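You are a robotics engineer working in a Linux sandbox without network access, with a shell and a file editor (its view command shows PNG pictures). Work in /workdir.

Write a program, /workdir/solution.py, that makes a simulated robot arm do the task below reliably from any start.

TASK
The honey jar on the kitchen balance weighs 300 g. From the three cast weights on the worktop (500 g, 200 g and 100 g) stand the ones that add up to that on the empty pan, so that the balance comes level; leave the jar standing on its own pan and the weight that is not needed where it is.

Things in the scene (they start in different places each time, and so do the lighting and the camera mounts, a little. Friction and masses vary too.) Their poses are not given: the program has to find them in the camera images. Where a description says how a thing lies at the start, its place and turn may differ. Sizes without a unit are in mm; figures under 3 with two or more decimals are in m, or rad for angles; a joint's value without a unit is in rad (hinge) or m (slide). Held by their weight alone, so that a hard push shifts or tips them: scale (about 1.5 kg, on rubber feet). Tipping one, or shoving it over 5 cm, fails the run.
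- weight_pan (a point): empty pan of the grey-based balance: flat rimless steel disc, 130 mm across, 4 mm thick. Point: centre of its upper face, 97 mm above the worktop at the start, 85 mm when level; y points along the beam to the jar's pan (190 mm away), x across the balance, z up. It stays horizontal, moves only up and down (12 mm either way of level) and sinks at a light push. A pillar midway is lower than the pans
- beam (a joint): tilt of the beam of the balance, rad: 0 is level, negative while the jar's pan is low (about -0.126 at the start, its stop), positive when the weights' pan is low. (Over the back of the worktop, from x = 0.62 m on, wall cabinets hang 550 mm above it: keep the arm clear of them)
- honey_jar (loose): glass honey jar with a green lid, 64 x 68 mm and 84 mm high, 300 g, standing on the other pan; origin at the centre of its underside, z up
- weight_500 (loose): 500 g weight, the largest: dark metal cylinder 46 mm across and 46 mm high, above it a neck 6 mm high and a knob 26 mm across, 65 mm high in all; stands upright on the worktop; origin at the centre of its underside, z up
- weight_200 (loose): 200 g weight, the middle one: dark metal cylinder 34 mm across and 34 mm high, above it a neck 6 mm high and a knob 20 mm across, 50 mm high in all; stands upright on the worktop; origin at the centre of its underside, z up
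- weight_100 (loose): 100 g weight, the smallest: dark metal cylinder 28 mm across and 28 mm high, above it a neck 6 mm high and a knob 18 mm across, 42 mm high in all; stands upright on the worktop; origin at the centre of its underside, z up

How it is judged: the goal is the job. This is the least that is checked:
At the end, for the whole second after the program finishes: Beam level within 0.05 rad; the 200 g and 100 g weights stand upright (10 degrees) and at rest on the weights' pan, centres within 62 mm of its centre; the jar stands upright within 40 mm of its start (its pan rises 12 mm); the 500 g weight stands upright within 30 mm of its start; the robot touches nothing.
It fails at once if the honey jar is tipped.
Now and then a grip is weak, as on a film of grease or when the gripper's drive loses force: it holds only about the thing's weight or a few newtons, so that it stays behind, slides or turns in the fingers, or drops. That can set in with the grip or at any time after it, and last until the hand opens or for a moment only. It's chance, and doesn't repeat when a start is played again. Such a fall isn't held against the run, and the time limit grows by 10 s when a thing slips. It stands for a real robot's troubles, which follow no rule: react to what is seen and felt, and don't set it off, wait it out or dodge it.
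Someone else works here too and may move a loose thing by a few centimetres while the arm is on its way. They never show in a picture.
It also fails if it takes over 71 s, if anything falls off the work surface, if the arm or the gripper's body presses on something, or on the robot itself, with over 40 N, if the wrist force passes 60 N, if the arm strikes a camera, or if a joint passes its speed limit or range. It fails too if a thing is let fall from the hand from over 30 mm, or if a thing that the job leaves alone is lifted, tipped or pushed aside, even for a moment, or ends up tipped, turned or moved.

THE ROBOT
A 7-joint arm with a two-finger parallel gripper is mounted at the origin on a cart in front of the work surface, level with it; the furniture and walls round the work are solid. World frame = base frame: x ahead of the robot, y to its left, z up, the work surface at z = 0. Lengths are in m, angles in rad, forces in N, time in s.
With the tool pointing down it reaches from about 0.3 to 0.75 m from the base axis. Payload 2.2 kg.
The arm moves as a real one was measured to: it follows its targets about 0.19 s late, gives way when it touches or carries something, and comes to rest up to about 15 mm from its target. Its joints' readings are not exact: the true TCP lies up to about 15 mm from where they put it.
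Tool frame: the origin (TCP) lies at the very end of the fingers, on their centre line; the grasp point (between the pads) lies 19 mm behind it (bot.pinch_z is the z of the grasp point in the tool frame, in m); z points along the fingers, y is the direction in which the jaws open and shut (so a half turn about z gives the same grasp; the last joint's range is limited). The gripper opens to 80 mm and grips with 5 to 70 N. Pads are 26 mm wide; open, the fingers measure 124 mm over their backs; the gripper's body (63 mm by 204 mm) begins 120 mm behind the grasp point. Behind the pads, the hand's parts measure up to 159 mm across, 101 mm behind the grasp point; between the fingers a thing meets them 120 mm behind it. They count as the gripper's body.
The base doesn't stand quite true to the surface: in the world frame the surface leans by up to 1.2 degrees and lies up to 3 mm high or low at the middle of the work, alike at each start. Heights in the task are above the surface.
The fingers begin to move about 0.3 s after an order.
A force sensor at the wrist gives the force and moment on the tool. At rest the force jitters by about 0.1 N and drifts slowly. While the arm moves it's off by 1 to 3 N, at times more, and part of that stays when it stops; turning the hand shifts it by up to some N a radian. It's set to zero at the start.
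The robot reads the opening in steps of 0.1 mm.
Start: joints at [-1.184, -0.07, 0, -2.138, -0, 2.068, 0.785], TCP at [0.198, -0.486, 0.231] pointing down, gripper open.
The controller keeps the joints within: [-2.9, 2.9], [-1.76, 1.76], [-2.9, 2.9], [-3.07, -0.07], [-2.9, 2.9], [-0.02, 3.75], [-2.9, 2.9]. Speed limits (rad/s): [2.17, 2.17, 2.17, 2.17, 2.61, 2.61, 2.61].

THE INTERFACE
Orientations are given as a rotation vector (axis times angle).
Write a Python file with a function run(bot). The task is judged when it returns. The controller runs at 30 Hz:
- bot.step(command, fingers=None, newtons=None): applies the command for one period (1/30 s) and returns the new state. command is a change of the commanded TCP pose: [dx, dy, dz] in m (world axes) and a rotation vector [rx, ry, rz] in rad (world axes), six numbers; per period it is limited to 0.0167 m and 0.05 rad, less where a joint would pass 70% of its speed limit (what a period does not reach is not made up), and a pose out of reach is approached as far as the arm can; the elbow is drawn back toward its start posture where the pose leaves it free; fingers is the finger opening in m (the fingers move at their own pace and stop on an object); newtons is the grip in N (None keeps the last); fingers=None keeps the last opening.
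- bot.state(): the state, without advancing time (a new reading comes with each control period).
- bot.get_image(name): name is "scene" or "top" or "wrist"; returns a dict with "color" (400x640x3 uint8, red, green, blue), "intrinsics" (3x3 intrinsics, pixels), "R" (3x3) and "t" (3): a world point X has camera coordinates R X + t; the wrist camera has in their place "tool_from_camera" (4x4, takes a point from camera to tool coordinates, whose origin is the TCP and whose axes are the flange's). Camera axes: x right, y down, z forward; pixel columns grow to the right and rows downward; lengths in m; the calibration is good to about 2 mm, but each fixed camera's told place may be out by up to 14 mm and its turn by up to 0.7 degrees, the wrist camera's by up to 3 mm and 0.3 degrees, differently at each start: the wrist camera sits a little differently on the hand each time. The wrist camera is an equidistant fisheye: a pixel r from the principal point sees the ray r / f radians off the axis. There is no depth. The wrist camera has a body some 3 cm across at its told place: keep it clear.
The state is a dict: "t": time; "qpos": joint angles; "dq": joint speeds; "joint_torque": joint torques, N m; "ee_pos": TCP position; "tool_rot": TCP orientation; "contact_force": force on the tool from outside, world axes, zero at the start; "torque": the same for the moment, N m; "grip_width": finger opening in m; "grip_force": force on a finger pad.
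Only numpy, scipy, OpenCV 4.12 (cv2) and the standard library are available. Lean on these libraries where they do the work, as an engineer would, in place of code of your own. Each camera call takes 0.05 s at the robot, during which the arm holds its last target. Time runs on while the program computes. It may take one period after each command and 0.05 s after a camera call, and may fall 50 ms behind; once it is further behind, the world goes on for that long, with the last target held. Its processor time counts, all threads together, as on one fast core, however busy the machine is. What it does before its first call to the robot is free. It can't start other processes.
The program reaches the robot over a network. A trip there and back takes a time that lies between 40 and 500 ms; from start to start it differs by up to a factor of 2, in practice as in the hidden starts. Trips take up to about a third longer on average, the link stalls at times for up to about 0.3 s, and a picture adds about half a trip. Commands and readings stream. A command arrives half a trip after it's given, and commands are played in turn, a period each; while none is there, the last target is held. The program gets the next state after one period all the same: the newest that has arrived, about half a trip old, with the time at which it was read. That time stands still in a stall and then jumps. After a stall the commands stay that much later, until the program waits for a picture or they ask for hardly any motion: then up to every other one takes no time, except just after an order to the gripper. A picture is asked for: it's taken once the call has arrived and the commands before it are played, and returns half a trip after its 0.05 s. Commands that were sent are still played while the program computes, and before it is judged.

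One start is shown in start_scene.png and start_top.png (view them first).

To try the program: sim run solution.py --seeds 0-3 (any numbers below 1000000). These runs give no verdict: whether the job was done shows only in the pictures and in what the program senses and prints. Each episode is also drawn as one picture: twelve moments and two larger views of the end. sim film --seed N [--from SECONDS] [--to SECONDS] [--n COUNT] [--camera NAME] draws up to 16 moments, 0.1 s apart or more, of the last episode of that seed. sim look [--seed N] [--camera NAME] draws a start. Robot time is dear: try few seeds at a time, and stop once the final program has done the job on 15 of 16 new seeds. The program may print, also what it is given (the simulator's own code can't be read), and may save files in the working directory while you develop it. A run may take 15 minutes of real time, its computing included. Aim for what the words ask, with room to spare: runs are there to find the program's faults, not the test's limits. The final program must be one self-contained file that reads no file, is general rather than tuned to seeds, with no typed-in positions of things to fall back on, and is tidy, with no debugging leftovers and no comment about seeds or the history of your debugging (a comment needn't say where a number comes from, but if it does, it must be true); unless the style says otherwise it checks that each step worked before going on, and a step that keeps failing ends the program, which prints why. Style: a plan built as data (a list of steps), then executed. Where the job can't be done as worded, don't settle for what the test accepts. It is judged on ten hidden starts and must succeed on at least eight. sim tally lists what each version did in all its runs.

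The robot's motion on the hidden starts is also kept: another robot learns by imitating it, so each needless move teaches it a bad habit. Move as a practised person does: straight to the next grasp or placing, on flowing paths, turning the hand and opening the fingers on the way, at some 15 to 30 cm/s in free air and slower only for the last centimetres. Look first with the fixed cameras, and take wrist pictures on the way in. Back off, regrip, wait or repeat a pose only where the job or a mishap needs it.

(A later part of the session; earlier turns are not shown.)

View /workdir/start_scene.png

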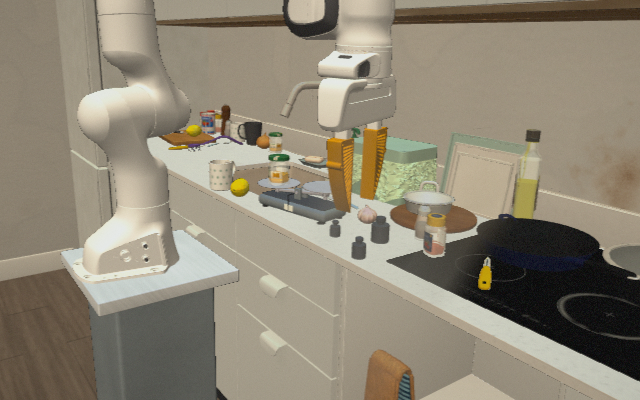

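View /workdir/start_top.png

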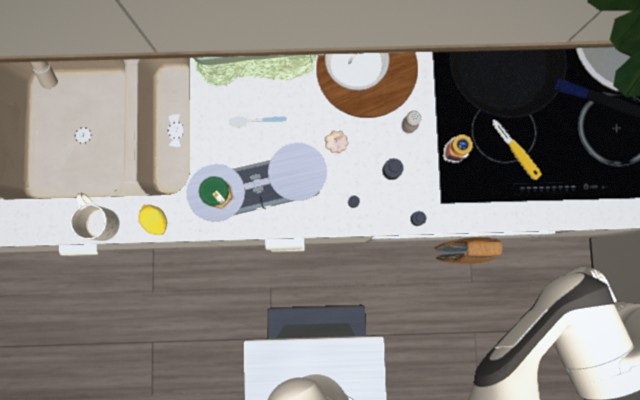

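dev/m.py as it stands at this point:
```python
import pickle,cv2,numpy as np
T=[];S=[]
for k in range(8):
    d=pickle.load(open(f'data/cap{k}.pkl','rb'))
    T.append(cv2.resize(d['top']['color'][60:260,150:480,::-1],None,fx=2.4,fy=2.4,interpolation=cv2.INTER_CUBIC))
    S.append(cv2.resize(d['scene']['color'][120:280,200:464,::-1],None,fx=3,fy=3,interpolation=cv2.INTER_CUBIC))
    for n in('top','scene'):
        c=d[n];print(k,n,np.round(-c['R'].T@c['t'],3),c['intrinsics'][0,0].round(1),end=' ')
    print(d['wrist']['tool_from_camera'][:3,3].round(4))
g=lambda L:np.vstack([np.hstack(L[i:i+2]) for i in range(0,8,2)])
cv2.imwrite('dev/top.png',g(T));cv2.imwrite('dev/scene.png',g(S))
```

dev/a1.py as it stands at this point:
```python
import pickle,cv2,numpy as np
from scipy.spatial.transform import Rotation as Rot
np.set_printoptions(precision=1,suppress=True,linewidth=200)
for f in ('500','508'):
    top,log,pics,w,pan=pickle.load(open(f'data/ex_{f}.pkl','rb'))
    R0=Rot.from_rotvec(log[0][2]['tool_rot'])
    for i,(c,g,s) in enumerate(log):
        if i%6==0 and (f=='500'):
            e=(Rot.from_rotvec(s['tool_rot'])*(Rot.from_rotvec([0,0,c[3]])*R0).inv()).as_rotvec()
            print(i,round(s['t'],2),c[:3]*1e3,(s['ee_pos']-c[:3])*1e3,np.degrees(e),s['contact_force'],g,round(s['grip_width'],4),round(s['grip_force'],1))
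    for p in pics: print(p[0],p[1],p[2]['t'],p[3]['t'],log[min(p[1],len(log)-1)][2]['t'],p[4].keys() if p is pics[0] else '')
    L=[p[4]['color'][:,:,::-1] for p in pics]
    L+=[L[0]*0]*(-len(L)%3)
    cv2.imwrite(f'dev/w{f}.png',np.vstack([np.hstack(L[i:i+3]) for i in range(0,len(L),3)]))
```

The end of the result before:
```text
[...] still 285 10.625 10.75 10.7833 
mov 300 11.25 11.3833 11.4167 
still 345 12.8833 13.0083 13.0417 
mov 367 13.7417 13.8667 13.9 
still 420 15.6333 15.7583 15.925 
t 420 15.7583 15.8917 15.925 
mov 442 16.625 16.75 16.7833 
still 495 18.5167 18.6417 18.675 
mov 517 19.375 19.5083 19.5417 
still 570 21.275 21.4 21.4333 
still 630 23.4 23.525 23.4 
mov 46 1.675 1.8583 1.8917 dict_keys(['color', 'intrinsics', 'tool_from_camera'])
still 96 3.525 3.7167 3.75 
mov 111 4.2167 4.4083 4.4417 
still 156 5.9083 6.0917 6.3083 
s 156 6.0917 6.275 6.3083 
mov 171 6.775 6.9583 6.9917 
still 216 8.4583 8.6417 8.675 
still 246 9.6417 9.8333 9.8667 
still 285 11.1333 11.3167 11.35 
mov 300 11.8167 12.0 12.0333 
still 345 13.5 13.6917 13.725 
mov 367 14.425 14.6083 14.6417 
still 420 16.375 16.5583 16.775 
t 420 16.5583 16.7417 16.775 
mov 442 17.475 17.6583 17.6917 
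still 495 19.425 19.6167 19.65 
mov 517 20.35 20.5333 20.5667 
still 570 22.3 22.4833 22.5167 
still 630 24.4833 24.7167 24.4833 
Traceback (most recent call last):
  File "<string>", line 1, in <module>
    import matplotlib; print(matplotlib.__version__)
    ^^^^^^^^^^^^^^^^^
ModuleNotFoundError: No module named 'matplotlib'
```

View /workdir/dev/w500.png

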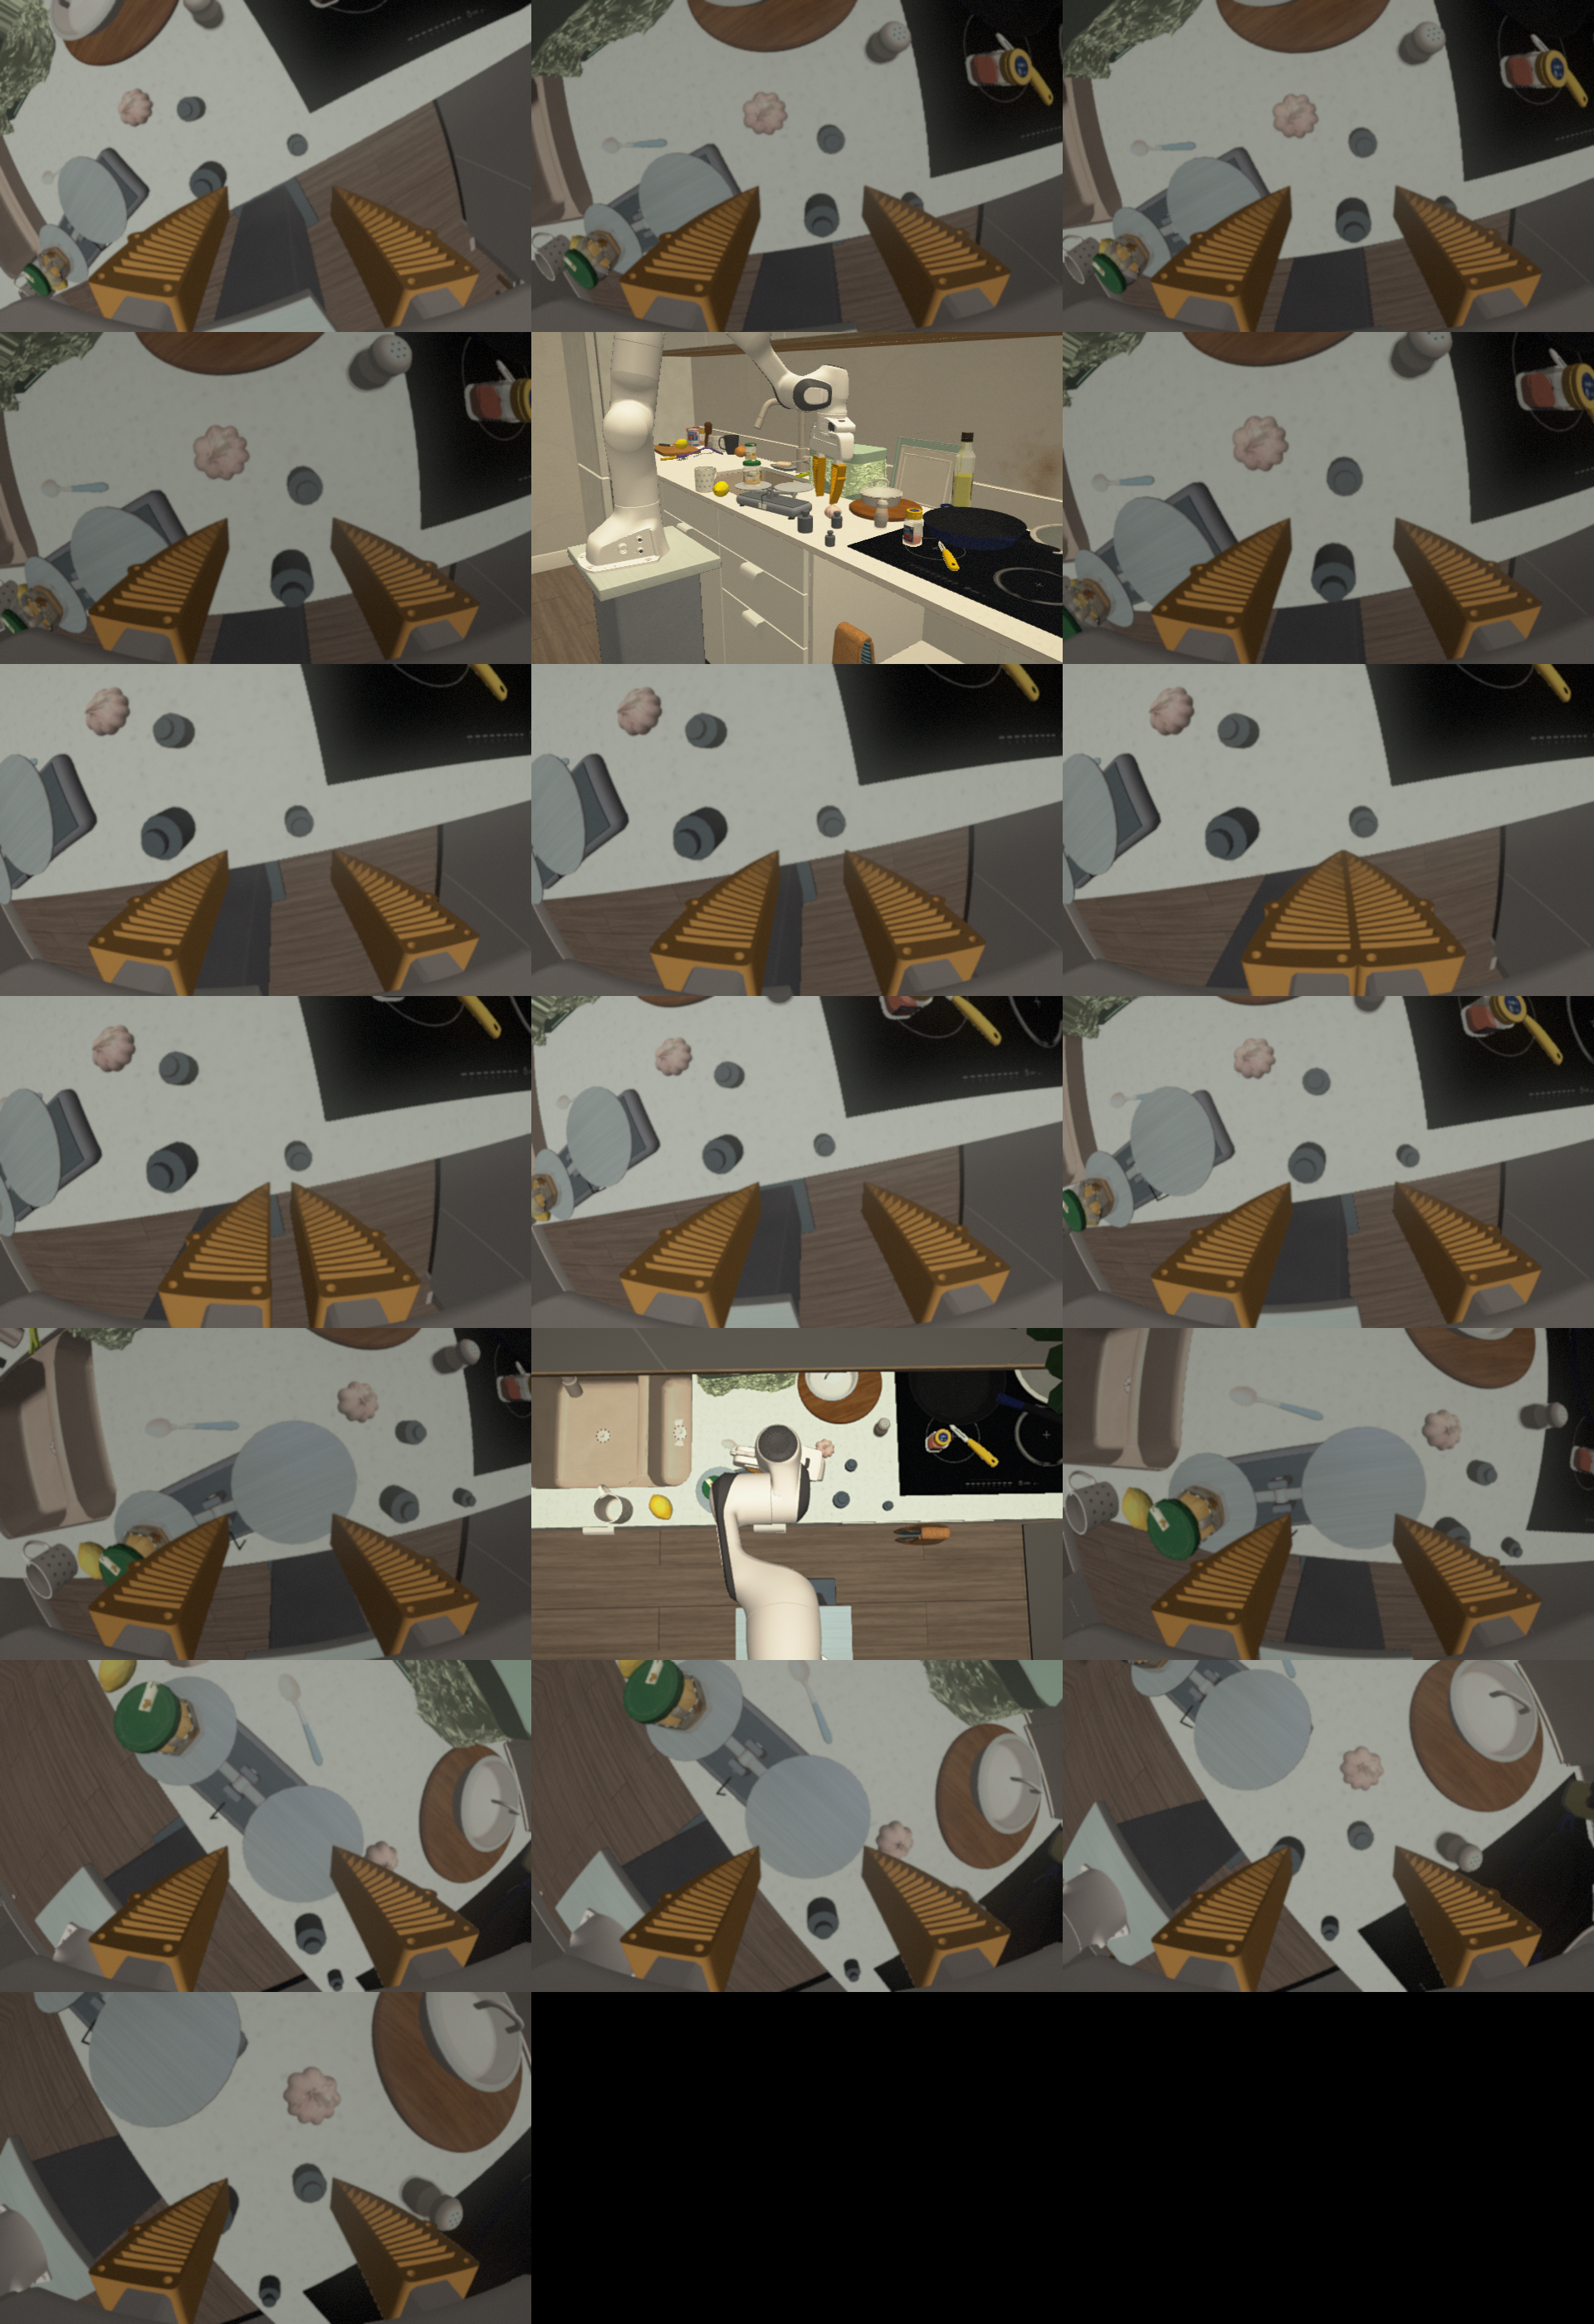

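```bash
cd /workdir; cat > dev/vis.py <<'E'
from dataclasses import dataclass, field, replace

import cv2
import numpy as np
from scipy.spatial.transform import Rotation

cv2.setNumThreads(1)

UP = np.array([0.0, 0.0, 1.0])

# Solids are coaxial cylinders: (radius, bottom, top) along the axis.
WEIGHTS = {
    "500 g": ((0.023, 0.0, 0.046), (0.013, 0.052, 0.065)),
    "200 g": ((0.017, 0.0, 0.034), (0.010, 0.040, 0.050)),
    "100 g": ((0.014, 0.0, 0.028), (0.009, 0.034, 0.042)),
}
PAN = ((0.065, -0.004, 0.0),)
PAN_HIGH, PAN_LEVEL, PAN_LOW = 0.097, 0.085, 0.073
PAN_SPACING = 0.190
JAR_HEIGHT = 0.084


def unit(v):
    return v / np.linalg.norm(v, axis=-1, keepdims=True)


@dataclass
class Body:
    """A solid at a pose; `support` is the share of its outline that a picture confirmed."""
    solid: tuple
    pos: np.ndarray
    axis: np.ndarray = field(default_factory=UP.copy)
    support: float = 0.0

    @property
    def radius(self):
        return self.solid[0][0]

    @property
    def height(self):
        return self.solid[-1][2]

    @property
    def centre(self):
        return self.pos + self.axis * (self.solid[0][1] + self.solid[0][2]) / 2

    def across(self):
        """Two unit vectors square to the axis."""
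        u = unit(np.cross(self.axis, np.eye(3)[np.argmin(np.abs(self.axis))]))
        return np.array([u, np.cross(self.axis, u)])

    def rims(self, count=32):
        """Points on the cylinders' rims, and the cylinder each belongs to."""
        angle = np.linspace(0, 2 * np.pi, count, endpoint=False)
        ring = np.c_[np.cos(angle), np.sin(angle)] @ self.across()
        points = [self.pos + r * ring + z * self.axis for r, *ends in self.solid for z in ends]
        return np.vstack(points), np.repeat(np.arange(len(self.solid)), 2 * count)


class View:
    """A picture together with its camera's place in the world."""

    def __init__(self, image, state=None):
        self.focal = np.diag(image["intrinsics"])[:2]
        self.principal = image["intrinsics"][:2, 2]
        self.fisheye = "tool_from_camera" in image
        if self.fisheye:
            tool, mount = Rotation.from_rotvec(state["tool_rot"]).as_matrix(), image["tool_from_camera"]
            self.turn, self.origin = tool @ mount[:3, :3], state["ee_pos"] + tool @ mount[:3, 3]
        else:
            self.turn, self.origin = image["R"].T, -image["R"].T @ image["t"]
        self.color = cv2.GaussianBlur(image["color"], (0, 0), 0.7)
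        self.hsv = cv2.cvtColor(self.color, cv2.COLOR_RGB2HSV)
        red, green, blue = cv2.split(self.color)
        darkest = cv2.min(cv2.min(red, green), blue)
        self.white = np.percentile(darkest[::4, ::4], 90)
        self.grey = darkest.astype(np.float32) / np.float32(self.white)
        self.hidden = np.zeros_like(darkest)
        if self.fisheye:
            fingers = cv2.inRange(self.hsv, (13, 135, 25), (26, 255, 255))
            self.hidden = cv2.dilate(fingers, np.ones((7, 7), np.uint8))

    def project(self, points):
        p = (np.atleast_2d(points) - self.origin) @ self.turn
        if self.fisheye:
            r = np.maximum(np.hypot(p[:, 0], p[:, 1]), 1e-9)
            scale = np.arctan2(r, p[:, 2]) / r
        else:
            scale = 1 / p[:, 2]
        return p[:, :2] * scale[:, None] * self.focal + self.principal

    def rays(self, pixels):
        q = (np.atleast_2d(pixels) - self.principal) / self.focal
        if self.fisheye:
            angle = np.hypot(q[:, 0], q[:, 1])
            return np.c_[q * np.sinc(angle / np.pi)[:, None], np.cos(angle)] @ self.turn.T
        return unit(np.c_[q, np.ones(len(q))]) @ self.turn.T

    def at_height(self, pixels, z):
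        rays = self.rays(pixels)
        return self.origin + rays * ((z - self.origin[2]) / rays[:, 2:])

    def metres_per_pixel(self, point):
        return np.linalg.norm(point - self.origin) / self.focal[0]


def sample(image, pixels, border=0):
    pixels = pixels.astype(np.float32).reshape(len(pixels), -1, 2)
    return cv2.remap(image, pixels, None, cv2.INTER_LINEAR, borderValue=border)


def outline(view, body, count=72):
    """Evenly spaced pixels on the body's silhouette, with their outward normals."""
    points, part = body.rims(64)
    pixels = view.project(points)
    corner = cv2.convexHull(pixels.astype(np.float32), returnPoints=False).ravel()
    following = np.roll(corner, -1)
    side = pixels[following] - pixels[corner]
    length = np.linalg.norm(side, axis=1)
    end = np.cumsum(length)
    along = (np.arange(count) + 0.5) / count * end[-1]
    i = np.searchsorted(end, along)
    tangent = side[i] / length[i, None]
    spots = pixels[following[i]] - tangent * (end[i] - along)[:, None]
    real = part[corner[i]] == part[following[i]]
    return spots[real], np.c_[tangent[:, 1], -tangent[:, 0]][real]


def edges(view, spots, normals, reach, dark):
    """The offset along each normal of the best edge within `reach` pixels; NaN where there is none."""
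    steps = np.arange(-reach - 1, reach + 1.01, 0.5)
    lines = spots[:, None] + normals[:, None] * steps[:, None]
    profile = sample(view.grey, lines)
    slope = profile[:, 2:] - profile[:, :-2]
    if not dark:
        slope = np.abs(slope)
    inner = slope[:, 1:-1]
    peak = (inner >= slope[:, :-2]) & (inner > slope[:, 2:]) & (inner > (0.03 if dark else 0.012))
    merit = peak * np.sqrt(np.abs(inner)) * np.exp(-0.5 * (steps[2:-2] / reach) ** 2)
    rows, best = np.arange(len(spots)), merit.argmax(1)
    before, top, after = (slope[rows, best + k] for k in range(3))
    offset = steps[2 + best] + 0.25 * (before - after) / np.minimum(before - 2 * top + after, -1e-6)
    visible = sample(view.hidden, spots, 255)[:, 0] == 0
    return np.where(peak[rows, best] & visible, offset, np.nan), visible


def refine(view, body, height_sigma, tilt_sigma=1e-4):
    """Fit the pose so that the planes through the camera and the edges seen all touch the solid."""
    dark = body.solid != PAN
    start = body
    radii, heights = np.array([(r, z) for r, *ends in body.solid for z in ends]).T
    for reach in (5, 3, 2):
        spots, normals = outline(view, body)
        offset, visible = edges(view, spots, normals, reach, dark)
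        found = np.isfinite(offset)
        if found.sum() < 15:
            return replace(body, support=0.0)
        spots, normals = (spots + normals * offset[:, None])[found], normals[found]
        planes = unit(np.cross(view.rays(spots + normals[:, ::-1] * [-1, 1]), view.rays(spots)))
        pixel = view.metres_per_pixel(body.centre)
        for tolerance in (reach / 2, reach / 3, reach / 4):
            lean = (planes @ body.axis)[:, None]
            level = np.sqrt(np.maximum(1 - lean ** 2, 1e-3))
            extent = heights * lean + radii * level
            rows, touching = np.arange(len(planes)), extent.argmax(1)
            miss = (planes @ (body.pos - view.origin) + extent[rows, touching]) / pixel
            lever = (heights - radii * lean / level)[rows, touching]
            across = body.across()
            jacobian = np.c_[planes, lever[:, None] * (planes @ across.T)] / pixel
            trust = 1 / (1 + (miss / tolerance) ** 2)
            prior = np.zeros((3, 5))
            prior[:, 2:] = np.diag([1 / height_sigma, 1 / tilt_sigma, 1 / tilt_sigma])
            drift = np.r_[0, 0, body.pos[2] - start.pos[2], across @ (body.axis - start.axis)]
            change = np.linalg.lstsq(np.vstack([jacobian * trust[:, None], prior]),
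                                     -np.r_[miss * trust, prior @ drift], rcond=None)[0]
            body = replace(body, pos=body.pos + change[:3], axis=unit(body.axis + change[3:] @ across))
    confirmed = np.sum(np.abs(miss + jacobian @ change) < 0.7)
    return replace(body, support=confirmed / max(visible.sum(), 0.6 * len(visible)))


def proposals(view, body, reach, count):
    """Copies of the body, shifted level by up to `reach`, where its outline best meets the edges."""
    dark = body.solid != PAN
    spots, normals = outline(view, body, 120)
    margin = reach / view.metres_per_pixel(body.centre) + 3
    size = view.grey.shape[::-1]
    low = np.clip(spots.min(0) - margin, 0, size).astype(int)
    high = np.clip(spots.max(0) + margin, 0, size).astype(int)
    corner = np.floor(spots.min(0))
    cells = np.round(spots - corner).astype(int)
    if np.any(high - low <= cells.max(0) + 3):
        return []
    window = np.s_[low[1]:high[1], low[0]:high[0]]
    smooth = cv2.GaussianBlur(view.grey[window], (0, 0), 1.0)
    slope = (cv2.Sobel(smooth, -1, 1, 0) + 1j * cv2.Sobel(smooth, -1, 0, 1)) / 8
    slope *= (view.hidden[window] == 0) / (np.abs(slope) + (0.04 if dark else 0.01))
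    template = np.zeros(cells.max(0)[::-1] + 1, np.complex64)
    template[cells[:, 1], cells[:, 0]] = normals @ [1, 1j]
    if not dark:  # squaring makes an edge count the same whichever side is brighter
        slope, template = slope ** 2, template ** 2
    score = cv2.matchTemplate(*(cv2.merge([a.real, a.imag]).astype(np.float32) for a in (slope, template)),
                              cv2.TM_CCORR)
    rows, columns = np.nonzero((score == cv2.dilate(score, np.ones((9, 9)))) & (score > 0.15 * len(spots)))
    order = np.argsort(-score[rows, columns])
    pixels = view.project(body.centre) + np.c_[columns, rows][order] + low - corner
    shifts = view.at_height(pixels, body.centre[2]) - body.centre
    return [replace(body, pos=body.pos + s) for s in shifts[np.linalg.norm(shifts, axis=1) < reach][:count]]


def is_dark_metal(view, body):
    spots, _ = outline(view, body, 24)
    middle = spots.mean(0)
    inside = np.vstack([middle + k * (spots - middle) for k in (0.25, 0.5, 0.75)])
    inside = inside[sample(view.hidden, inside, 255)[:, 0] == 0]
    return (len(inside) > 0 and np.percentile(sample(view.grey, inside), 85) < 0.75
            and np.percentile(sample(view.hsv, inside)[..., 1], 75) < 90)


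def locate(view, guess, reach, height_error, count=2):
    """The best confirmed fit within `reach` of the guess and `height_error` of its height, or None."""
    best = None
    for proposal in proposals(view, guess, reach, count):
        fit = refine(view, proposal, height_error)
        if (fit.support > (best.support if best else 0.6) and abs(fit.pos[2] - guess.pos[2]) < max(height_error,.005)
                and (fit.solid == PAN or is_dark_metal(view, fit))):
            best = fit
            if best.support > 0.85:
                break
    return best
E
cat > dev/t1.py <<'E'
import pickle,time,sys
sys.path.insert(0,'dev')
from vis import *
np.set_printoptions(precision=1,suppress=True,linewidth=200)
def fmt(b): return '%-28s'%('-' if b is None else '%s %.2f'%(b.pos*1e3,b.support))
for k in range(8):
    v=View(pickle.load(open(f'data/cap{k}.pkl','rb'))['top']);t=time.process_time()
    print(k,*[fmt(locate(v,Body(s,np.array([.5,0,0.])),.6,.001,5)) for s in WEIGHTS.values()],[fmt(refine(v,p,.001)) for p in proposals(v,Body(PAN,np.array([.5,0,.097])),.6,4)],round(time.process_time()-t,3))
for f in ('500','508'):
    top,log,pics,w,pan=pickle.load(open(f'data/ex_{f}.pkl','rb'))
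    print(w,pan)
    for p in pics:
        if p[0] not in('mov','still'):continue
        t=time.process_time();v=View(p[4],p[3]);t1=time.process_time()-t
        r=[locate(v,Body(s,q*[1,1,0]),.06,.025) for s,q in zip(WEIGHTS.values(),w[::-1])]+[locate(v,Body(PAN,pan),.05,.03)]
        print('%-5s'%p[0],'%-22s'%(p[3]['ee_pos']*1e3),*map(fmt,r),round(t1,3),round(time.process_time()-t,3))
E
OPENBLAS_NUM_THREADS=1 python3 dev/t1.py
```

```text
0 [ 450.8 -258.1   -0.1] 0.88  [ 452.3 -132.5   -0. ] 0.88  [ 546.3 -256.3   -0. ] 0.86  ['[507.1  18.3  96.9] 0.89    ', '[496.5 204.8  97. ] 0.54    ', '[ 773.9 -132.1   97. ] 0.40 ', '[416.4 497.7  97. ] 0.35    '] 0.122
1 [ 430.9 -119.2   -0.1] 0.94  [ 527.1 -149.7   -0. ] 0.71  [ 413.2 -250.5   -0. ] 0.67  ['[455.4 202.9  96.9] 0.57    ', '[498.4  26.3  96.9] 0.68    ', '[757.4 -99.2  97. ] 0.29    ', '[530.6 339.3  97. ] 0.35    '] 0.136
2 [ 428.6 -146.6   -0.1] 0.99  [ 449.1 -241.9   -0. ] 0.90  [ 512.5 -186.7   -0. ] 0.99  ['[450.6  22.1  97.1] 0.79    ', '[493.9 203.6  96.9] 0.74    ', '[550.8 326.1  97. ] 0.42    ', '[ 778.2 -123.4   97. ] 0.47 '] 0.108
3 [ 435.6 -239.    -0.1] 0.92  [ 450.3 -101.9   -0. ] 0.97  [ 504.4 -206.7   -0. ] 0.83  ['[505.3   9.9  97. ] 0.93    ', '[539.2 190.3  96.9] 0.65    ', '[553.1 329.7  97. ] 0.44    ', '[ 784.  -119.4   97. ] 0.49 '] 0.127
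4 [ 515.9 -186.9   -0.1] 0.69  [ 419.3 -224.7   -0. ] 0.71  [ 469.2 -139.2   -0. ] 0.88  ['[506.2  50.3  96.9] 0.83    ', '[ 766.  -121.6   97. ] 0.44 ', '[522.2 230.7  97. ] 0.44    ', '[724.5 -95.1  97. ] 0.29    '] 0.128
5 [ 420.6 -242.3   -0.1] 0.72  [ 509.5 -204.7   -0. ] 0.71  [ 457.1 -153.    -0. ] 0.72  ['[463.   48.6  96.8] 0.86    ', '[501.1 229.6  97. ] 0.44    ', '[ 754.9 -110.6   97. ] 0.35 ', '[ 491.9 -338.6   97. ] 0.21 '] 0.148
6 [435.  -69.2  -0.1] 1.00     [ 421.6 -159.    -0. ] 0.93  [ 470.9 -238.5   -0. ] 0.93  ['[447.6  56.   97. ] 0.96    ', '[455.8 241.   96.9] 0.58    ', '[ 769.7 -121.9   97. ] 0.47 ', '[ 771.  -109.2   97. ] 0.46 '] 0.105
7 [ 457.9 -140.6   -0.1] 0.76  [ 467.5 -224.6   -0. ] 0.81  [ 567.5 -237.4   -0. ] 0.64  ['[525.8  43.7  96.9] 0.86    ', '[547.1 227.6  96.9] 0.54    ', '[ 770.8 -117.8   97. ] 0.44 ', '[723.5 -94.4  97. ] 0.29    '] 0.143
[array([ 0.4, -0.2,  0. ]), array([ 0.5, -0.2,  0. ]), array([ 0.4, -0.1,  0. ])] [0.5 0.  0.1]
mov   [ 443.6 -222.8  177.9] [ 451.2 -119.   -13.8] 0.98  [ 554.8 -142.8  -16.4] 0.97  [ 441.  -256.6  -18.7] 0.96  -                            0.003 0.031
still [ 521.2 -146.7  158.7] [ 438.7 -147.8   -8.1] 0.88  [ 540.6 -178.5   -7.7] 0.93  [ 413.4 -292.5  -22. ] 0.88  [509.2   8.8  86.3] 0.67     0.002 0.03
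mov   [ 524.8 -146.9  143. ] [ 439.7 -146.9  -15.9] 0.93  [ 541.6 -177.8  -15.8] 0.94  [ 428.8 -279.7    1.2] 0.67  -                            0.002 0.031
still [ 524.6 -147.8   88.5] [ 440.1 -146.    -2.8] 0.69  [ 540.9 -176.1   -4.4] 0.90  -                            -                            0.002 0.043
mov   [ 498.7 -179.3   82.9] [ 427.3 -157.4   -5.5] 0.66  [ 529.1 -187.1   -5.4] 0.93  -                            -                            0.003 0.055
still [ 410.7 -253.1   86.3] [ 439.5 -140.    -4.8] 0.98  [ 541.3 -169.4   -6.5] 0.97  [ 421.4 -276.8   -9.8] 0.86  -                            0.003 0.042
still [ 411.2 -252.3   86.3] [ 439.5 -140.    -4.8] 0.97  [ 541.3 -169.2   -6.8] 0.97  [ 421.6 -276.7   -9.3] 0.83  -                            0.002 0.043
still [ 411.7 -251.5   86.3] [ 439.5 -139.9   -4.9] 0.95  [ 541.3 -169.4   -6.6] 0.97  [ 421.8 -276.7   -8.5] 0.92  -                            0.003 0.042
mov   [ 415.  -253.2  104.7] [ 439.6 -140.4    3.1] 0.99  [ 541.4 -169.8    1.3] 0.97  [ 421.9 -277.1   -0.5] 0.90  -                            0.003 0.049
still [ 414.4 -252.9  165.3] [ 438.9 -142.6   -8.5] 0.97  [ 540.7 -172.6  -10.2] 1.00  [ 420.4 -279.5  -15.4] 0.96  [506.7   4.6  92. ] 0.61     0.003 0.047
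mov   [ 451.  -162.3  164.3] [ 449.7 -120.1   -6. ] 0.96  [ 550.4 -150.3   -5.3] 0.97  [ 429.1 -260.6  -17.9] 0.97  [517.5  28.7  94.1] 0.74     0.003 0.047
still [499.6  21.9 167.3]    [ 445.2 -153.    -8.3] 0.86  [ 547.6 -188.1  -13.8] 0.89  [ 425.3 -298.6  -13.7] 0.98  [516.6   3.3  98.3] 0.79     0.003 0.046
mov   [499.5  24.3 167.4]    [ 461.4 -163.1  -14.7] 0.94  [ 568.  -184.4  -12.8] 0.92  -                            [518.1   4.3  98.7] 0.82     0.003 0.049
still [499.5  25.9 167.6]    [ 445.1 -161.7  -12. ] 0.87  -                            [ 423.9 -318.6  -24.1] 0.98  [515.4   0.7  99.1] 0.85     0.003 0.047
mov   [509.1 -32.4 168.5]    [ 445.9 -176.5  -12.2] 0.88  -                            -                            [516.6 -16.5  98.5] 0.90     0.003 0.052
still [ 528.2 -148.   167.1] [ 437.7 -154.3  -12.5] 0.89  [ 540.5 -186.7  -16.3] 0.93  [ 415.4 -301.2  -22.1] 0.84  [509.4  -1.2  94.4] 0.85     0.003 0.041
still [ 525.3 -148.6   88. ] [ 434.6 -154.4  -17.8] 0.66  [ 540.7 -183.3  -10.3] 0.86  [ 417.  -296.5  -12.7] 0.88  -                            0.003 0.044
[array([ 0.5, -0.2,  0. ]), array([ 0.4, -0.1,  0. ]), array([ 0.4, -0.2,  0. ])] [0.5 0.  0.1]
mov   [ 391.7 -188.5  176.5] [ 441.1 -221.9  -11.6] 1.00  [443.9 -77.4 -23.9] 1.00     [ 510.3 -182.8  -23.5] 1.00  -                            0.003 0.047
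still [443.1 -98.6 159.5]    [ 424.4 -261.   -10.7] 0.83  [ 455.3 -125.5  -15. ] 0.97  [ 495.6 -229.   -21. ] 0.93  [494.8  -1.1  95.3] 0.81     0.003 0.055
mov   [447.5 -99.7 140.5]    [ 425.3 -260.7  -20.4] 0.86  -                            -                            [495.9  -0.9  85. ] 0.74     0.003 0.053
still [446.6 -99.6  89.8]    [ 425.7 -257.2   -5.5] 0.74  [ 455.8 -122.5   -9.6] 0.94  [ 495.9 -225.3  -14. ] 0.88  [495.1   2.4  94.9] 0.71     0.003 0.056
mov   [ 460.9 -128.    93.7] [ 433.1 -270.5   -5.4] 0.76  [ 464.4 -135.3   -7.3] 0.86  [ 503.8 -237.9  -12.2] 0.84  -                            0.003 0.059
still [ 504.6 -202.9   87.5] -                            -                            [ 488.9 -219.   -12.8] 0.86  -                            0.003 0.052
still [ 504.6 -202.9   87.5] -                            -                            [ 488.7 -219.1  -13.5] 0.86  -                            0.003 0.038
still [ 504.6 -202.9   87.5] -                            [ 450.4 -120.4   -8.8] 0.83  [ 488.1 -219.5  -15.8] 0.89  -                            0.002 0.031
mov   [ 508.  -204.3  106.5] -                            -                            [ 490.  -220.    -1.6] 0.89  -                            0.002 0.033
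still [ 508.5 -204.4  165.2] [ 420.7 -256.5   -3.6] 0.64  [ 447.9 -121.9  -19.2] 0.71  [ 487.2 -222.3  -21.1] 0.90  [489.3   7.9  82.4] 0.69     0.002 0.031
mov   [ 515.4 -128.7  163.4] -                            [448.7 -99.1 -19.2] 0.99     [ 488.2 -201.2  -22.4] 0.94  [492.6  24.9  95.9] 0.69     0.002 0.029
still [513.1  11.7 165.6]    [ 425.  -266.8   -8.1] 0.83  [ 453.8 -134.5  -17.5] 0.97  [ 493.2 -240.2  -20.7] 0.98  [498.4  -2.4  98.9] 0.84     0.002 0.033
mov   [513.1  13.2 165.7]    [ 460.1 -279.4  -11. ] 0.97  -                            [ 525.4 -244.7  -22.6] 1.00  [500.7  -5.1  98.4] 0.82     0.002 0.03
still [513.1  13.8 165.7]    [ 429.  -273.6  -10. ] 0.96  [ 461.7 -134.3   -9.1] 0.67  [ 499.5 -248.6  -21.2] 0.98  [500.5  -4.1  99.4] 0.81     0.002 0.03
mov   [493.5 -25.1 165. ]    [ 422.7 -283.    -9.4] 0.97  [ 452.3 -152.6  -20.4] 0.86  [ 492.5 -259.9  -24.1] 1.00  [493.7 -15.8  98.8] 0.85     0.002 0.03
still [451.7 -99.3 167.1]    [ 428.8 -267.2  -11.3] 0.89  [ 459.3 -133.8  -21.2] 0.94  -                            [497.1  -4.3  96.6] 0.97     0.002 0.026
still [ 447.1 -100.7   88.8] [ 430.  -261.8   -4.6] 0.89  [ 459.9 -129.4  -12.8] 0.83  -                            -                            0.002 0.029
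```

```bash
cd /workdir; cat > dev/t2.py <<'E'
import pickle,time,sys
sys.path.insert(0,'dev')
from vis import *
np.set_printoptions(precision=1,suppress=True,linewidth=200)
top,log,pics,w,pan=pickle.load(open(f'data/ex_500.pkl','rb'))
T=[]
for i in (3,6,11):
    p=pics[i];v=View(p[4],p[3]);row=[]
    for s,q in zip(WEIGHTS.values(),w[::-1]):
        b=locate(v,Body(s,q*[1,1,0]),.06,.03)
        if b is None: row.append(np.zeros((480,480,3),np.uint8));continue
        c=v.project(b.centre)[0].astype(int)-40
        im=cv2.resize((p[4]['color'][c[1]:c[1]+80,c[0]:c[0]+80,::-1]*1.4).clip(0,255).astype(np.uint8),None,fx=6,fy=6,interpolation=cv2.INTER_NEAREST)
        for u in v.project(b.rims()[0]): cv2.circle(im,tuple(((u-c+.5)*6).astype(int)),1,(0,0,255),-1)
        row.append(im)
        print(p[4]['color'][c[1]+40,c[0]+12:c[0]+40,1])
    T.append(np.hstack(row))
cv2.imwrite('dev/z.png',np.vstack(T))
E
python3 dev/t2.py
```

View /workdir/dev/z.png

```text
[140 140 138 129  98  59  35  29  35  37  48  54  58  61  61  61  62  61  59  62  61  63  62  61  61  63  60  61]
[140 141 140 141 140 140 137 123  99  72  60  66  70  70  70  70  70  72  69  71  69  65  64  58  60  61  66  68]
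[74 66 61 58 57 62 62 65 66 62 55 53 51 47 44 44 45 47 42 41 45 51 59 73 77 80 79 78]
[160 142 115  95  88  86  88  87  88  86  89  87  84  88  84  86  86  88  87  88  86  87  84  77  69  64  63  73]
[168 169 169 169 170 170 168 168 169 168 160 135 102  84  82  89  92  91  91  90  90  87  82  78  78  79  82  85]
[167 168 167 167 158 133 104  91  84  85  84  83  85  81  79  73  69  70  73  75  78  78  79  81  81  81  81  81]
[167 165 168 168 167 167 166 167 167 165 157 135 107  95  91  91  86  85  90  93  94  94  94  92  96  90  92  93]
[167 167 166 167 166 167 166 164 166 166 166 166 164 155 128  92  73  68  66  68  75  84  88  91  91  88  88  84]
```

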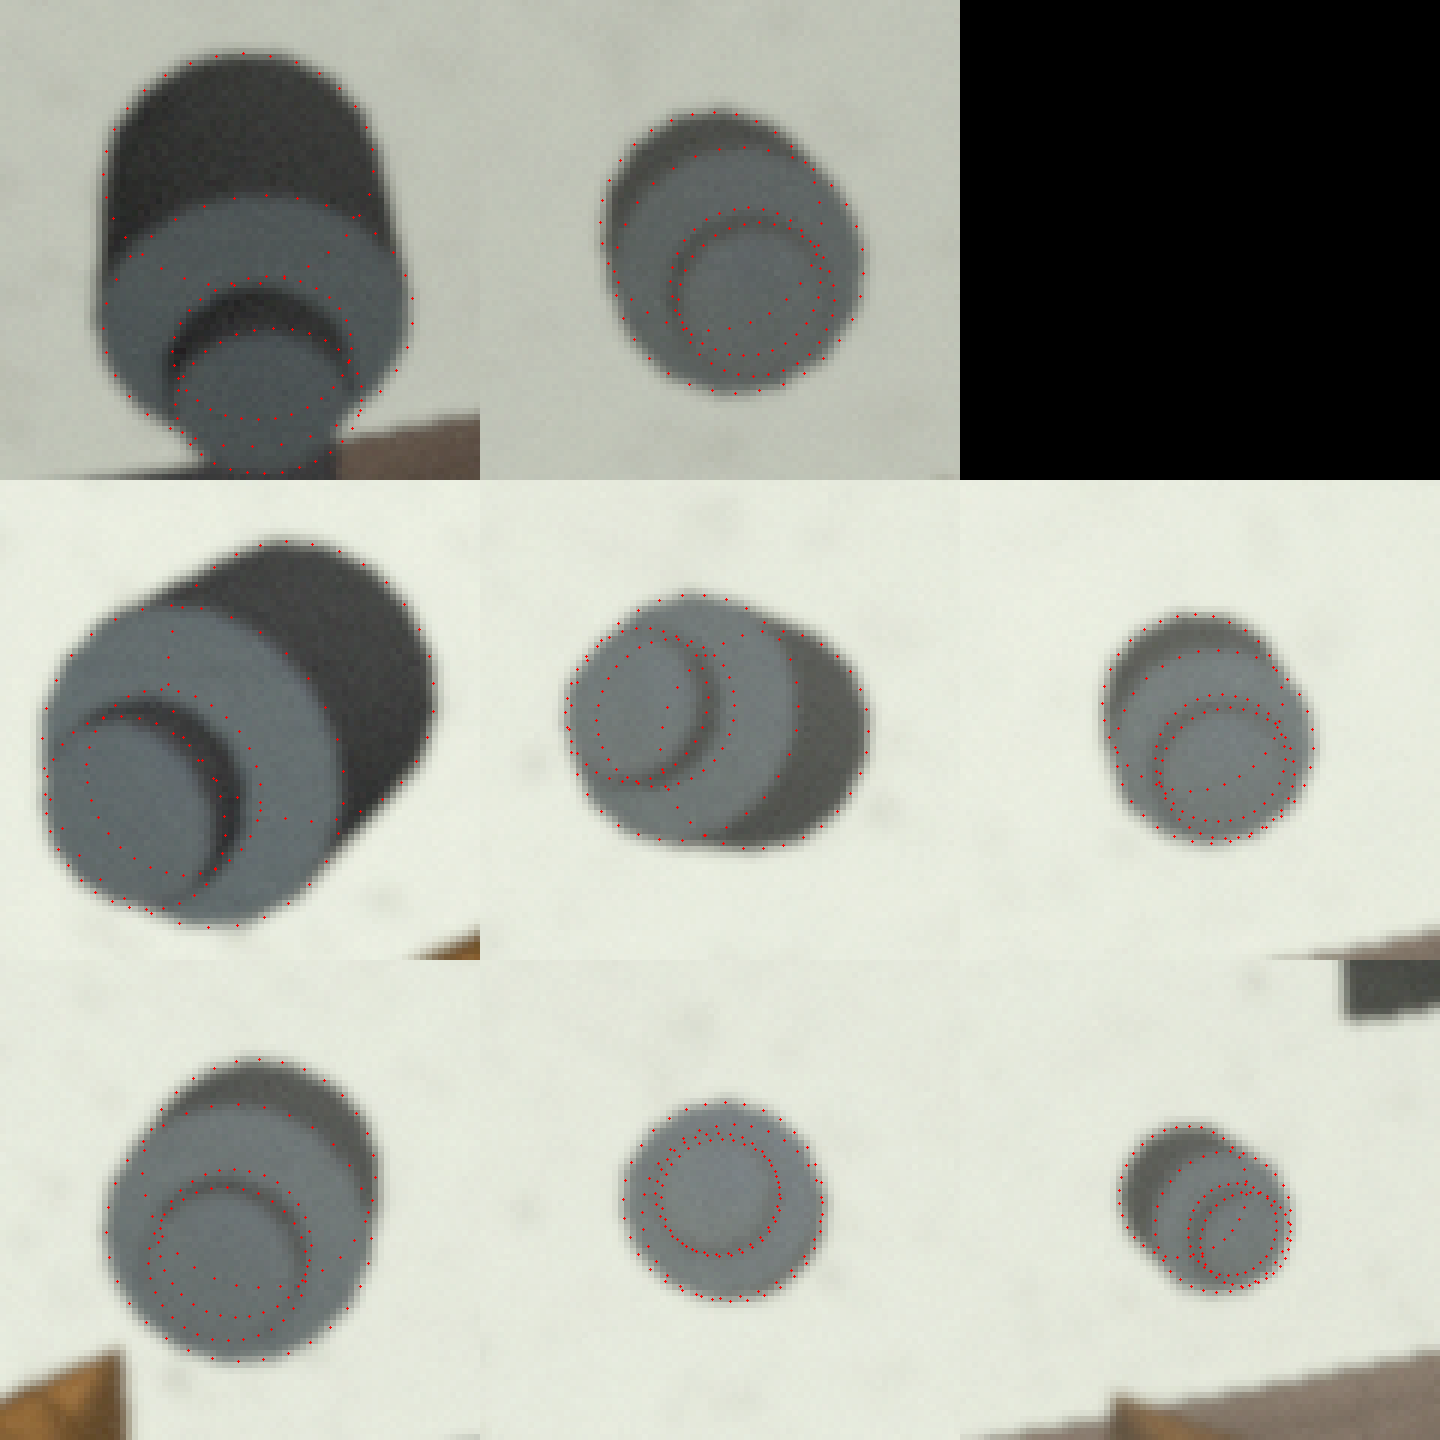

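```bash
cd /workdir; python3 - <<'E'
s=open('dev/vis.py').read()
s=s.replace("/ pixel\n            lever","/ pixel - (EDGE_BIAS if dark else 0)\n            lever").replace("JAR_HEIGHT = 0.084","JAR_HEIGHT = 0.084\nEDGE_BIAS = 0.0")
open('dev/vis.py','w').write(s)
E
cat > dev/t3.py <<'E'
import pickle,time,sys
sys.path.insert(0,'dev')
import vis
from vis import *
from scipy.spatial.transform import Slerp
np.set_printoptions(precision=1,suppress=True,linewidth=200)
def fmt(b): return '%-28s'%('-' if b is None else '%s %.2f'%(b.pos*1e3,b.support))
vis.EDGE_BIAS=.3
for f in ('500','508'):
    top,log,pics,w,pan=pickle.load(open(f'data/ex_{f}.pkl','rb'))
    for p in pics:
        if p[0] not in('still',):continue
        v=View(p[4],p[3])
        r=[locate(v,Body(s,q*[1,1,0]),.08,.025) for s,q in zip(WEIGHTS.values(),w[::-1])]+[locate(v,Body(PAN,pan),.05,.03)]
        print('%-5s'%p[0],'%-22s'%(p[3]['ee_pos']*1e3),*map(fmt,r))
    for p in pics:
        if p[0]!='mov':continue
        print('mov',p[3]['t']-p[2]['t'],(p[3]['ee_pos']-p[2]['ee_pos'])*1e3)
        for dt in (.04,.06,.08,.1):
            u=1-dt/(p[3]['t']-p[2]['t'])
            st=dict(ee_pos=p[2]['ee_pos']*(1-u)+u*p[3]['ee_pos'],tool_rot=Slerp([0,1],Rotation.from_rotvec([p[2]['tool_rot'],p[3]['tool_rot']]))(u).as_rotvec())
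            v=View(p[4],st)
            print('   ',dt,*[fmt(locate(v,Body(s,q*[1,1,0]),.08,.025)) for s,q in zip(WEIGHTS.values(),w[::-1])])
E
OPENBLAS_NUM_THREADS=1 python3 dev/t3.py
```

```text
still [ 521.2 -146.7  158.7] [ 440.4 -147.9   -4.7] 0.84  [ 541.7 -178.1   -1.6] 0.93  [ 415.7 -291.1  -18.3] 0.88  [509.2   8.8  86.3] 0.67    
still [ 524.6 -147.8   88.5] [ 441.3 -146.1   -1. ] 0.67  [ 541.6 -175.9   -1.5] 0.89  -                            -                           
still [ 410.7 -253.1   86.3] [ 440.  -141.1   -2.4] 1.00  [ 540.6 -170.6   -3. ] 0.96  [ 422.5 -276.5   -5.4] 0.86  -                           
still [ 411.2 -252.3   86.3] [ 440.  -141.2   -2.3] 0.97  [ 540.7 -170.3   -3.6] 0.91  [ 422.6 -276.4   -5.4] 0.83  -                           
still [ 411.7 -251.5   86.3] [ 440.  -141.1   -2.4] 0.95  [ 540.6 -170.5   -3.2] 0.96  [ 422.9 -276.4   -4.3] 0.92  -                           
still [ 414.4 -252.9  165.3] [ 439.6 -144.    -4.2] 0.99  [ 539.9 -173.9   -4.9] 1.00  [ 421.9 -279.    -8.3] 0.96  [506.7   4.6  92. ] 0.61    
still [499.6  21.9 167.3]    [ 446.7 -151.    -4.4] 0.81  [ 548.  -184.9   -8.4] 0.91  [ 428.2 -292.1   -6.6] 0.98  [516.6   3.3  98.3] 0.79    
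still [499.5  25.9 167.6]    [ 446.3 -158.4   -7.6] 0.87  -                            [ 426.6 -308.1  -14.9] 0.98  [515.4   0.7  99.1] 0.85    
still [ 528.2 -148.   167.1] [ 439.2 -153.2   -8. ] 0.89  [ 540.8 -184.8  -10.3] 0.92  [ 418.4 -296.5  -14.5] 0.82  [509.4  -1.2  94.4] 0.85    
still [ 525.3 -148.6   88. ] [ 436.  -153.6  -14.9] 0.66  [ 540.9 -181.7   -6. ] 0.83  [ 419.4 -293.    -8.5] 0.85  -                           
mov 0.13339999999999996 [28.9 36.7 -7.3]
    0.04 [ 446.1 -131.9   -7.5] 0.94  [ 547.4 -159.    -7.9] 1.00  [ 432.6 -267.5   -9.3] 0.94 
    0.06 [ 443.2 -137.8   -5.9] 0.94  [ 544.  -166.3   -6.5] 0.99  [ 427.6 -273.    -8.3] 0.94 
    0.08 [ 440.2 -143.8   -4.4] 0.94  [ 540.6 -173.6   -5.5] 1.00  [ 422.6 -278.5   -7.8] 0.93 
    0.1 [ 437.2 -149.5   -3.3] 0.94  [ 537.2 -180.8   -4.7] 0.99  [ 417.7 -284.    -6.1] 0.94 
mov 0.125 [  1.9   0.2 -10.7]
    0.04 [ 440.8 -147.2   -8.5] 0.88  [ 541.8 -177.6   -7.5] 0.90  [ 428.  -280.4    3.3] 0.73 
    0.06 [ 440.4 -147.2   -6.9] 0.87  [ 541.4 -177.7   -5.8] 0.92  [ 426.9 -281.1    3.6] 0.70 
    0.08 [ 439.9 -147.3   -5.5] 0.83  [ 541.  -177.8   -4.2] 0.89  [ 425.3 -282.3    2.7] 0.73 
    0.1 [ 439.6 -147.4   -3.5] 0.85  [ 540.6 -177.9   -2.8] 0.90  [ 424.8 -282.4    4.1] 0.73 
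mov 0.125 [-17.3 -18.5  -2.6]
    0.04 [ 434.3 -151.5   -2.5] 0.68  [ 535.4 -181.1   -1. ] 0.93  -                           
    0.06 [ 437.  -148.4   -2.4] 0.68  [ 538.2 -178.2   -0.2] 0.93  -                           
    0.08 [ 439.9 -145.4   -2. ] 0.69  [ 541.1 -175.2    0.3] 0.93  -                           
    0.1 [ 442.7 -142.4   -1.6] 0.69  [ 543.9 -172.2    0.7] 0.96  -                           
mov 0.1333000000000002 [ 0.6 -0.3 12.1]
    0.04 [ 439.8 -141.3    2.1] 0.95  [ 540.4 -170.8    1.1] 0.96  [ 422.5 -276.7   -0.3] 0.90 
    0.06 [ 439.7 -141.3    0.4] 0.98  [ 540.2 -170.6   -0.9] 0.96  [ 422.2 -276.6   -2.4] 0.86 
    0.08 [ 439.5 -141.1   -1.7] 0.98  [ 540.  -170.6   -2.6] 0.99  [ 422.1 -276.5   -4.2] 0.89 
    0.1 [ 439.3 -141.    -3.5] 0.95  [ 539.9 -170.5   -4.5] 1.00  [ 421.9 -276.4   -6.1] 0.88 
mov 0.125 [13.9 39.4  0.1]
    0.04 [ 446.3 -133.3   -1.6] 0.96  [ 545.4 -163.3    0.7] 0.99  [ 426.2 -271.6  -12. ] 0.92 
    0.06 [ 444.  -139.5   -2. ] 0.94  [ 543.2 -169.7    0.6] 0.99  [ 423.9 -278.   -12.1] 0.94 
    0.08 [ 441.8 -145.9   -1.7] 0.96  [ 540.9 -176.     0.7] 0.99  [ 421.5 -284.4  -12.7] 0.91 
    0.1 [ 439.5 -152.2   -2.2] 0.94  [ 538.7 -182.4    0.7] 0.99  [ 419.3 -290.6  -12.2] 0.92 
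mov 0.125 [ 0.  -0.1  0. ]
    0.04 [ 452.9 -160.1  -13.7] 0.91  [ 557.5 -183.5   -7.1] 0.94  [ 442.9 -297.2   -6.5] 0.95 
    0.06 [ 449.  -157.4  -10.9] 0.93  [ 552.4 -184.3   -6.3] 0.90  [ 434.7 -296.3   -7.2] 0.95 
    0.08 [ 444.4 -156.1  -11.1] 0.94  [ 547.2 -185.5   -6.2] 0.91  [ 426.8 -294.5   -7.1] 0.92 
    0.1 [ 439.3 -155.8  -13.4] 0.91  [ 541.8 -186.9   -6.8] 0.94  [ 418.8 -292.4   -7.1] 0.98 
mov 0.13329999999999842 [  4.  -25.5   0.2]
    0.04 [ 445.9 -166.2   -7.9] 0.88  -                            [ 426.5 -312.7  -13.1] 0.97 
    0.06 [ 445.3 -162.2   -7.7] 0.88  -                            [ 425.9 -309.   -13.2] 0.95 
    0.08 [ 444.7 -158.5   -7.7] 0.86  -                            [ 425.4 -304.6  -12.7] 0.98 
    0.1 [ 444.  -154.8   -8. ] 0.88  -                            [ 424.8 -300.9  -12.8] 0.95 
still [443.1 -98.6 159.5]    [ 425.6 -259.    -6.6] 0.83  [ 456.3 -125.1   -9.1] 0.97  [ 496.  -226.6  -14.1] 0.88  [494.8  -1.1  95.3] 0.81    
still [446.6 -99.6  89.8]    [ 426.5 -255.8   -3.4] 0.74  [ 456.8 -122.3   -5.9] 0.93  [ 496.4 -223.3   -9.5] 0.85  [495.1   2.4  94.9] 0.71    
still [ 504.6 -202.9   87.5] -                            -                            [ 490.3 -218.9   -8.6] 0.86  -                           
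still [ 504.6 -202.9   87.5] -                            -                            [ 490.1 -218.9   -9.1] 0.84  -                           
still [ 504.6 -202.9   87.5] -                            [ 451.7 -121.2   -6.2] 0.81  [ 489.4 -219.3  -11.7] 0.85  -                           
still [ 508.5 -204.4  165.2] -                            [ 449.6 -123.1  -14.5] 0.71  [ 489.3 -222.   -12.9] 0.92  [489.3   7.9  82.4] 0.69    
still [513.1  11.7 165.6]    [ 427.3 -263.    -3.5] 0.80  [ 456.2 -132.   -11.3] 0.91  [ 495.5 -234.4  -12.4] 1.00  [498.4  -2.4  98.9] 0.84    
still [513.1  13.8 165.7]    [ 431.  -267.6   -4.2] 0.98  [ 463.2 -130.5   -3.1] 0.68  [ 500.5 -241.2  -13.3] 0.95  [500.5  -4.1  99.4] 0.81    
still [451.7 -99.3 167.1]    [ 429.5 -264.5   -7.3] 0.86  [ 459.8 -131.8  -14.4] 0.90  -                            [497.1  -4.3  96.6] 0.97    
still [ 447.1 -100.7   88.8] [ 430.5 -259.6   -2.2] 0.89  [ 460.2 -128.4   -9.8] 0.83  -                            -                           
mov 0.18330000000000002 [31.  54.4 -7.6]
    0.04 [ 433.6 -234.9   -5.6] 1.00  [440.7 -92.7 -16.4] 1.00     [ 502.6 -198.5  -13.2] 1.00 
    0.06 [ 429.6 -241.5   -5. ] 1.00  [438.8 -99.2 -15.8] 0.99     [ 499.1 -206.2  -11.9] 1.00 
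    0.08 [ 425.6 -248.    -4.3] 1.00  [ 437.1 -106.2  -14.1] 1.00  [ 495.6 -213.7  -10.8] 1.00 
    0.1 [ 421.7 -254.5   -3.3] 0.97  [ 435.2 -112.8  -13.7] 1.00  [ 492.1 -221.3   -9.8] 1.00 
mov 0.19159999999999933 [  2.4  -0.6 -15.8]
    0.04 [ 425.9 -258.5  -13. ] 0.83  [ 456.5 -125.   -16.2] 0.90  [ 496.2 -226.3  -20.4] 0.88 
    0.06 [ 425.6 -258.6  -11.5] 0.82  [ 456.3 -124.9  -14.4] 0.93  [ 495.9 -226.4  -19. ] 0.87 
    0.08 [ 425.3 -258.4   -9.6] 0.83  [ 456.1 -124.8  -12.6] 0.93  [ 495.7 -226.2  -17.1] 0.86 
    0.1 [ 425.  -258.4   -8.1] 0.80  [ 455.8 -124.8  -10.9] 0.93  [ 495.4 -226.2  -15.9] 0.86 
mov 0.18330000000000002 [ 12.8 -21.6   2.9]
    0.04 [ 431.2 -264.4   -3.6] 0.73  [ 462.2 -130.5   -4.9] 0.86  [ 501.5 -231.3   -8.7] 0.80 
    0.06 [ 430.  -261.9   -3.8] 0.78  [ 460.7 -128.1   -5.2] 0.88  [ 500.1 -228.8   -8.8] 0.80 
    0.08 [ 428.6 -259.7   -4.4] 0.76  [ 459.1 -125.7   -6.1] 0.88  [ 498.6 -226.4   -9.7] 0.85 
    0.1 [ 427.3 -257.1   -4.4] 0.78  [ 457.5 -123.3   -6.5] 0.90  [ 497.2 -223.9  -10. ] 0.85 
mov 0.18329999999999913 [ 2.3 -0.9 15.5]
    0.04 -                            -                            [ 491.2 -219.7    0.2] 0.91 
    0.06 -                            -                            [ 491.1 -219.6   -1.2] 0.86 
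    0.08 -                            -                            [ 491.  -219.5   -2.4] 0.89 
    0.1 -                            -                            [ 490.8 -219.5   -4.2] 0.91 
mov 0.18329999999999913 [ 2.3 45.2 -0.1]
    0.04 -                            [ 451.  -109.6  -13. ] 1.00  [ 490.  -209.7  -14.8] 0.94 
    0.06 -                            [ 451.  -114.6  -12.7] 0.97  [ 489.9 -214.6  -14.6] 0.93 
    0.08 -                            [ 451.  -119.6  -12.4] 0.97  [ 489.7 -219.6  -14.9] 0.91 
    0.1 -                            [ 450.8 -124.5  -12.8] 0.97  [ 489.6 -224.4  -14.4] 0.90 
mov 0.18329999999999913 [-0.  -0.5 -0. ]
    0.04 [ 447.5 -273.3   -7.4] 0.97  [ 470.  -134.3   -3.8] 0.62  [ 514.5 -238.8  -14.7] 0.98 
    0.06 [ 440.8 -271.    -6.6] 0.97  [ 467.3 -132.    -1.1] 0.62  [ 508.1 -239.2  -15.2] 1.00 
    0.08 [ 434.  -269.1   -6.5] 0.97  [ 462.9 -132.2   -3.9] 0.62  [ 502.2 -238.5  -14.4] 1.00 
    0.1 [ 427.4 -266.5   -5.8] 0.97  [ 459.  -131.3   -5. ] 0.62  [ 496.  -238.4  -14.7] 1.00 
mov 0.18329999999999913 [-10.8 -20.8   0.3]
    0.04 [ 426.7 -273.6   -4.3] 0.97  [ 456.3 -144.4  -13.6] 0.80  [ 495.6 -249.9  -17.5] 1.00 
    0.06 [ 428.  -271.5   -4.3] 0.93  [ 457.6 -142.1  -13.4] 0.84  [ 496.8 -247.6  -17.4] 1.00 
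    0.08 [ 429.2 -269.1   -4.2] 0.93  [ 458.7 -140.2  -13.9] 0.83  [ 498.1 -245.4  -17.3] 1.00 
    0.1 [ 430.4 -267.3   -4.7] 0.95  [ 460.1 -137.7  -13.5] 0.83  [ 499.3 -242.9  -17.1] 1.00
```

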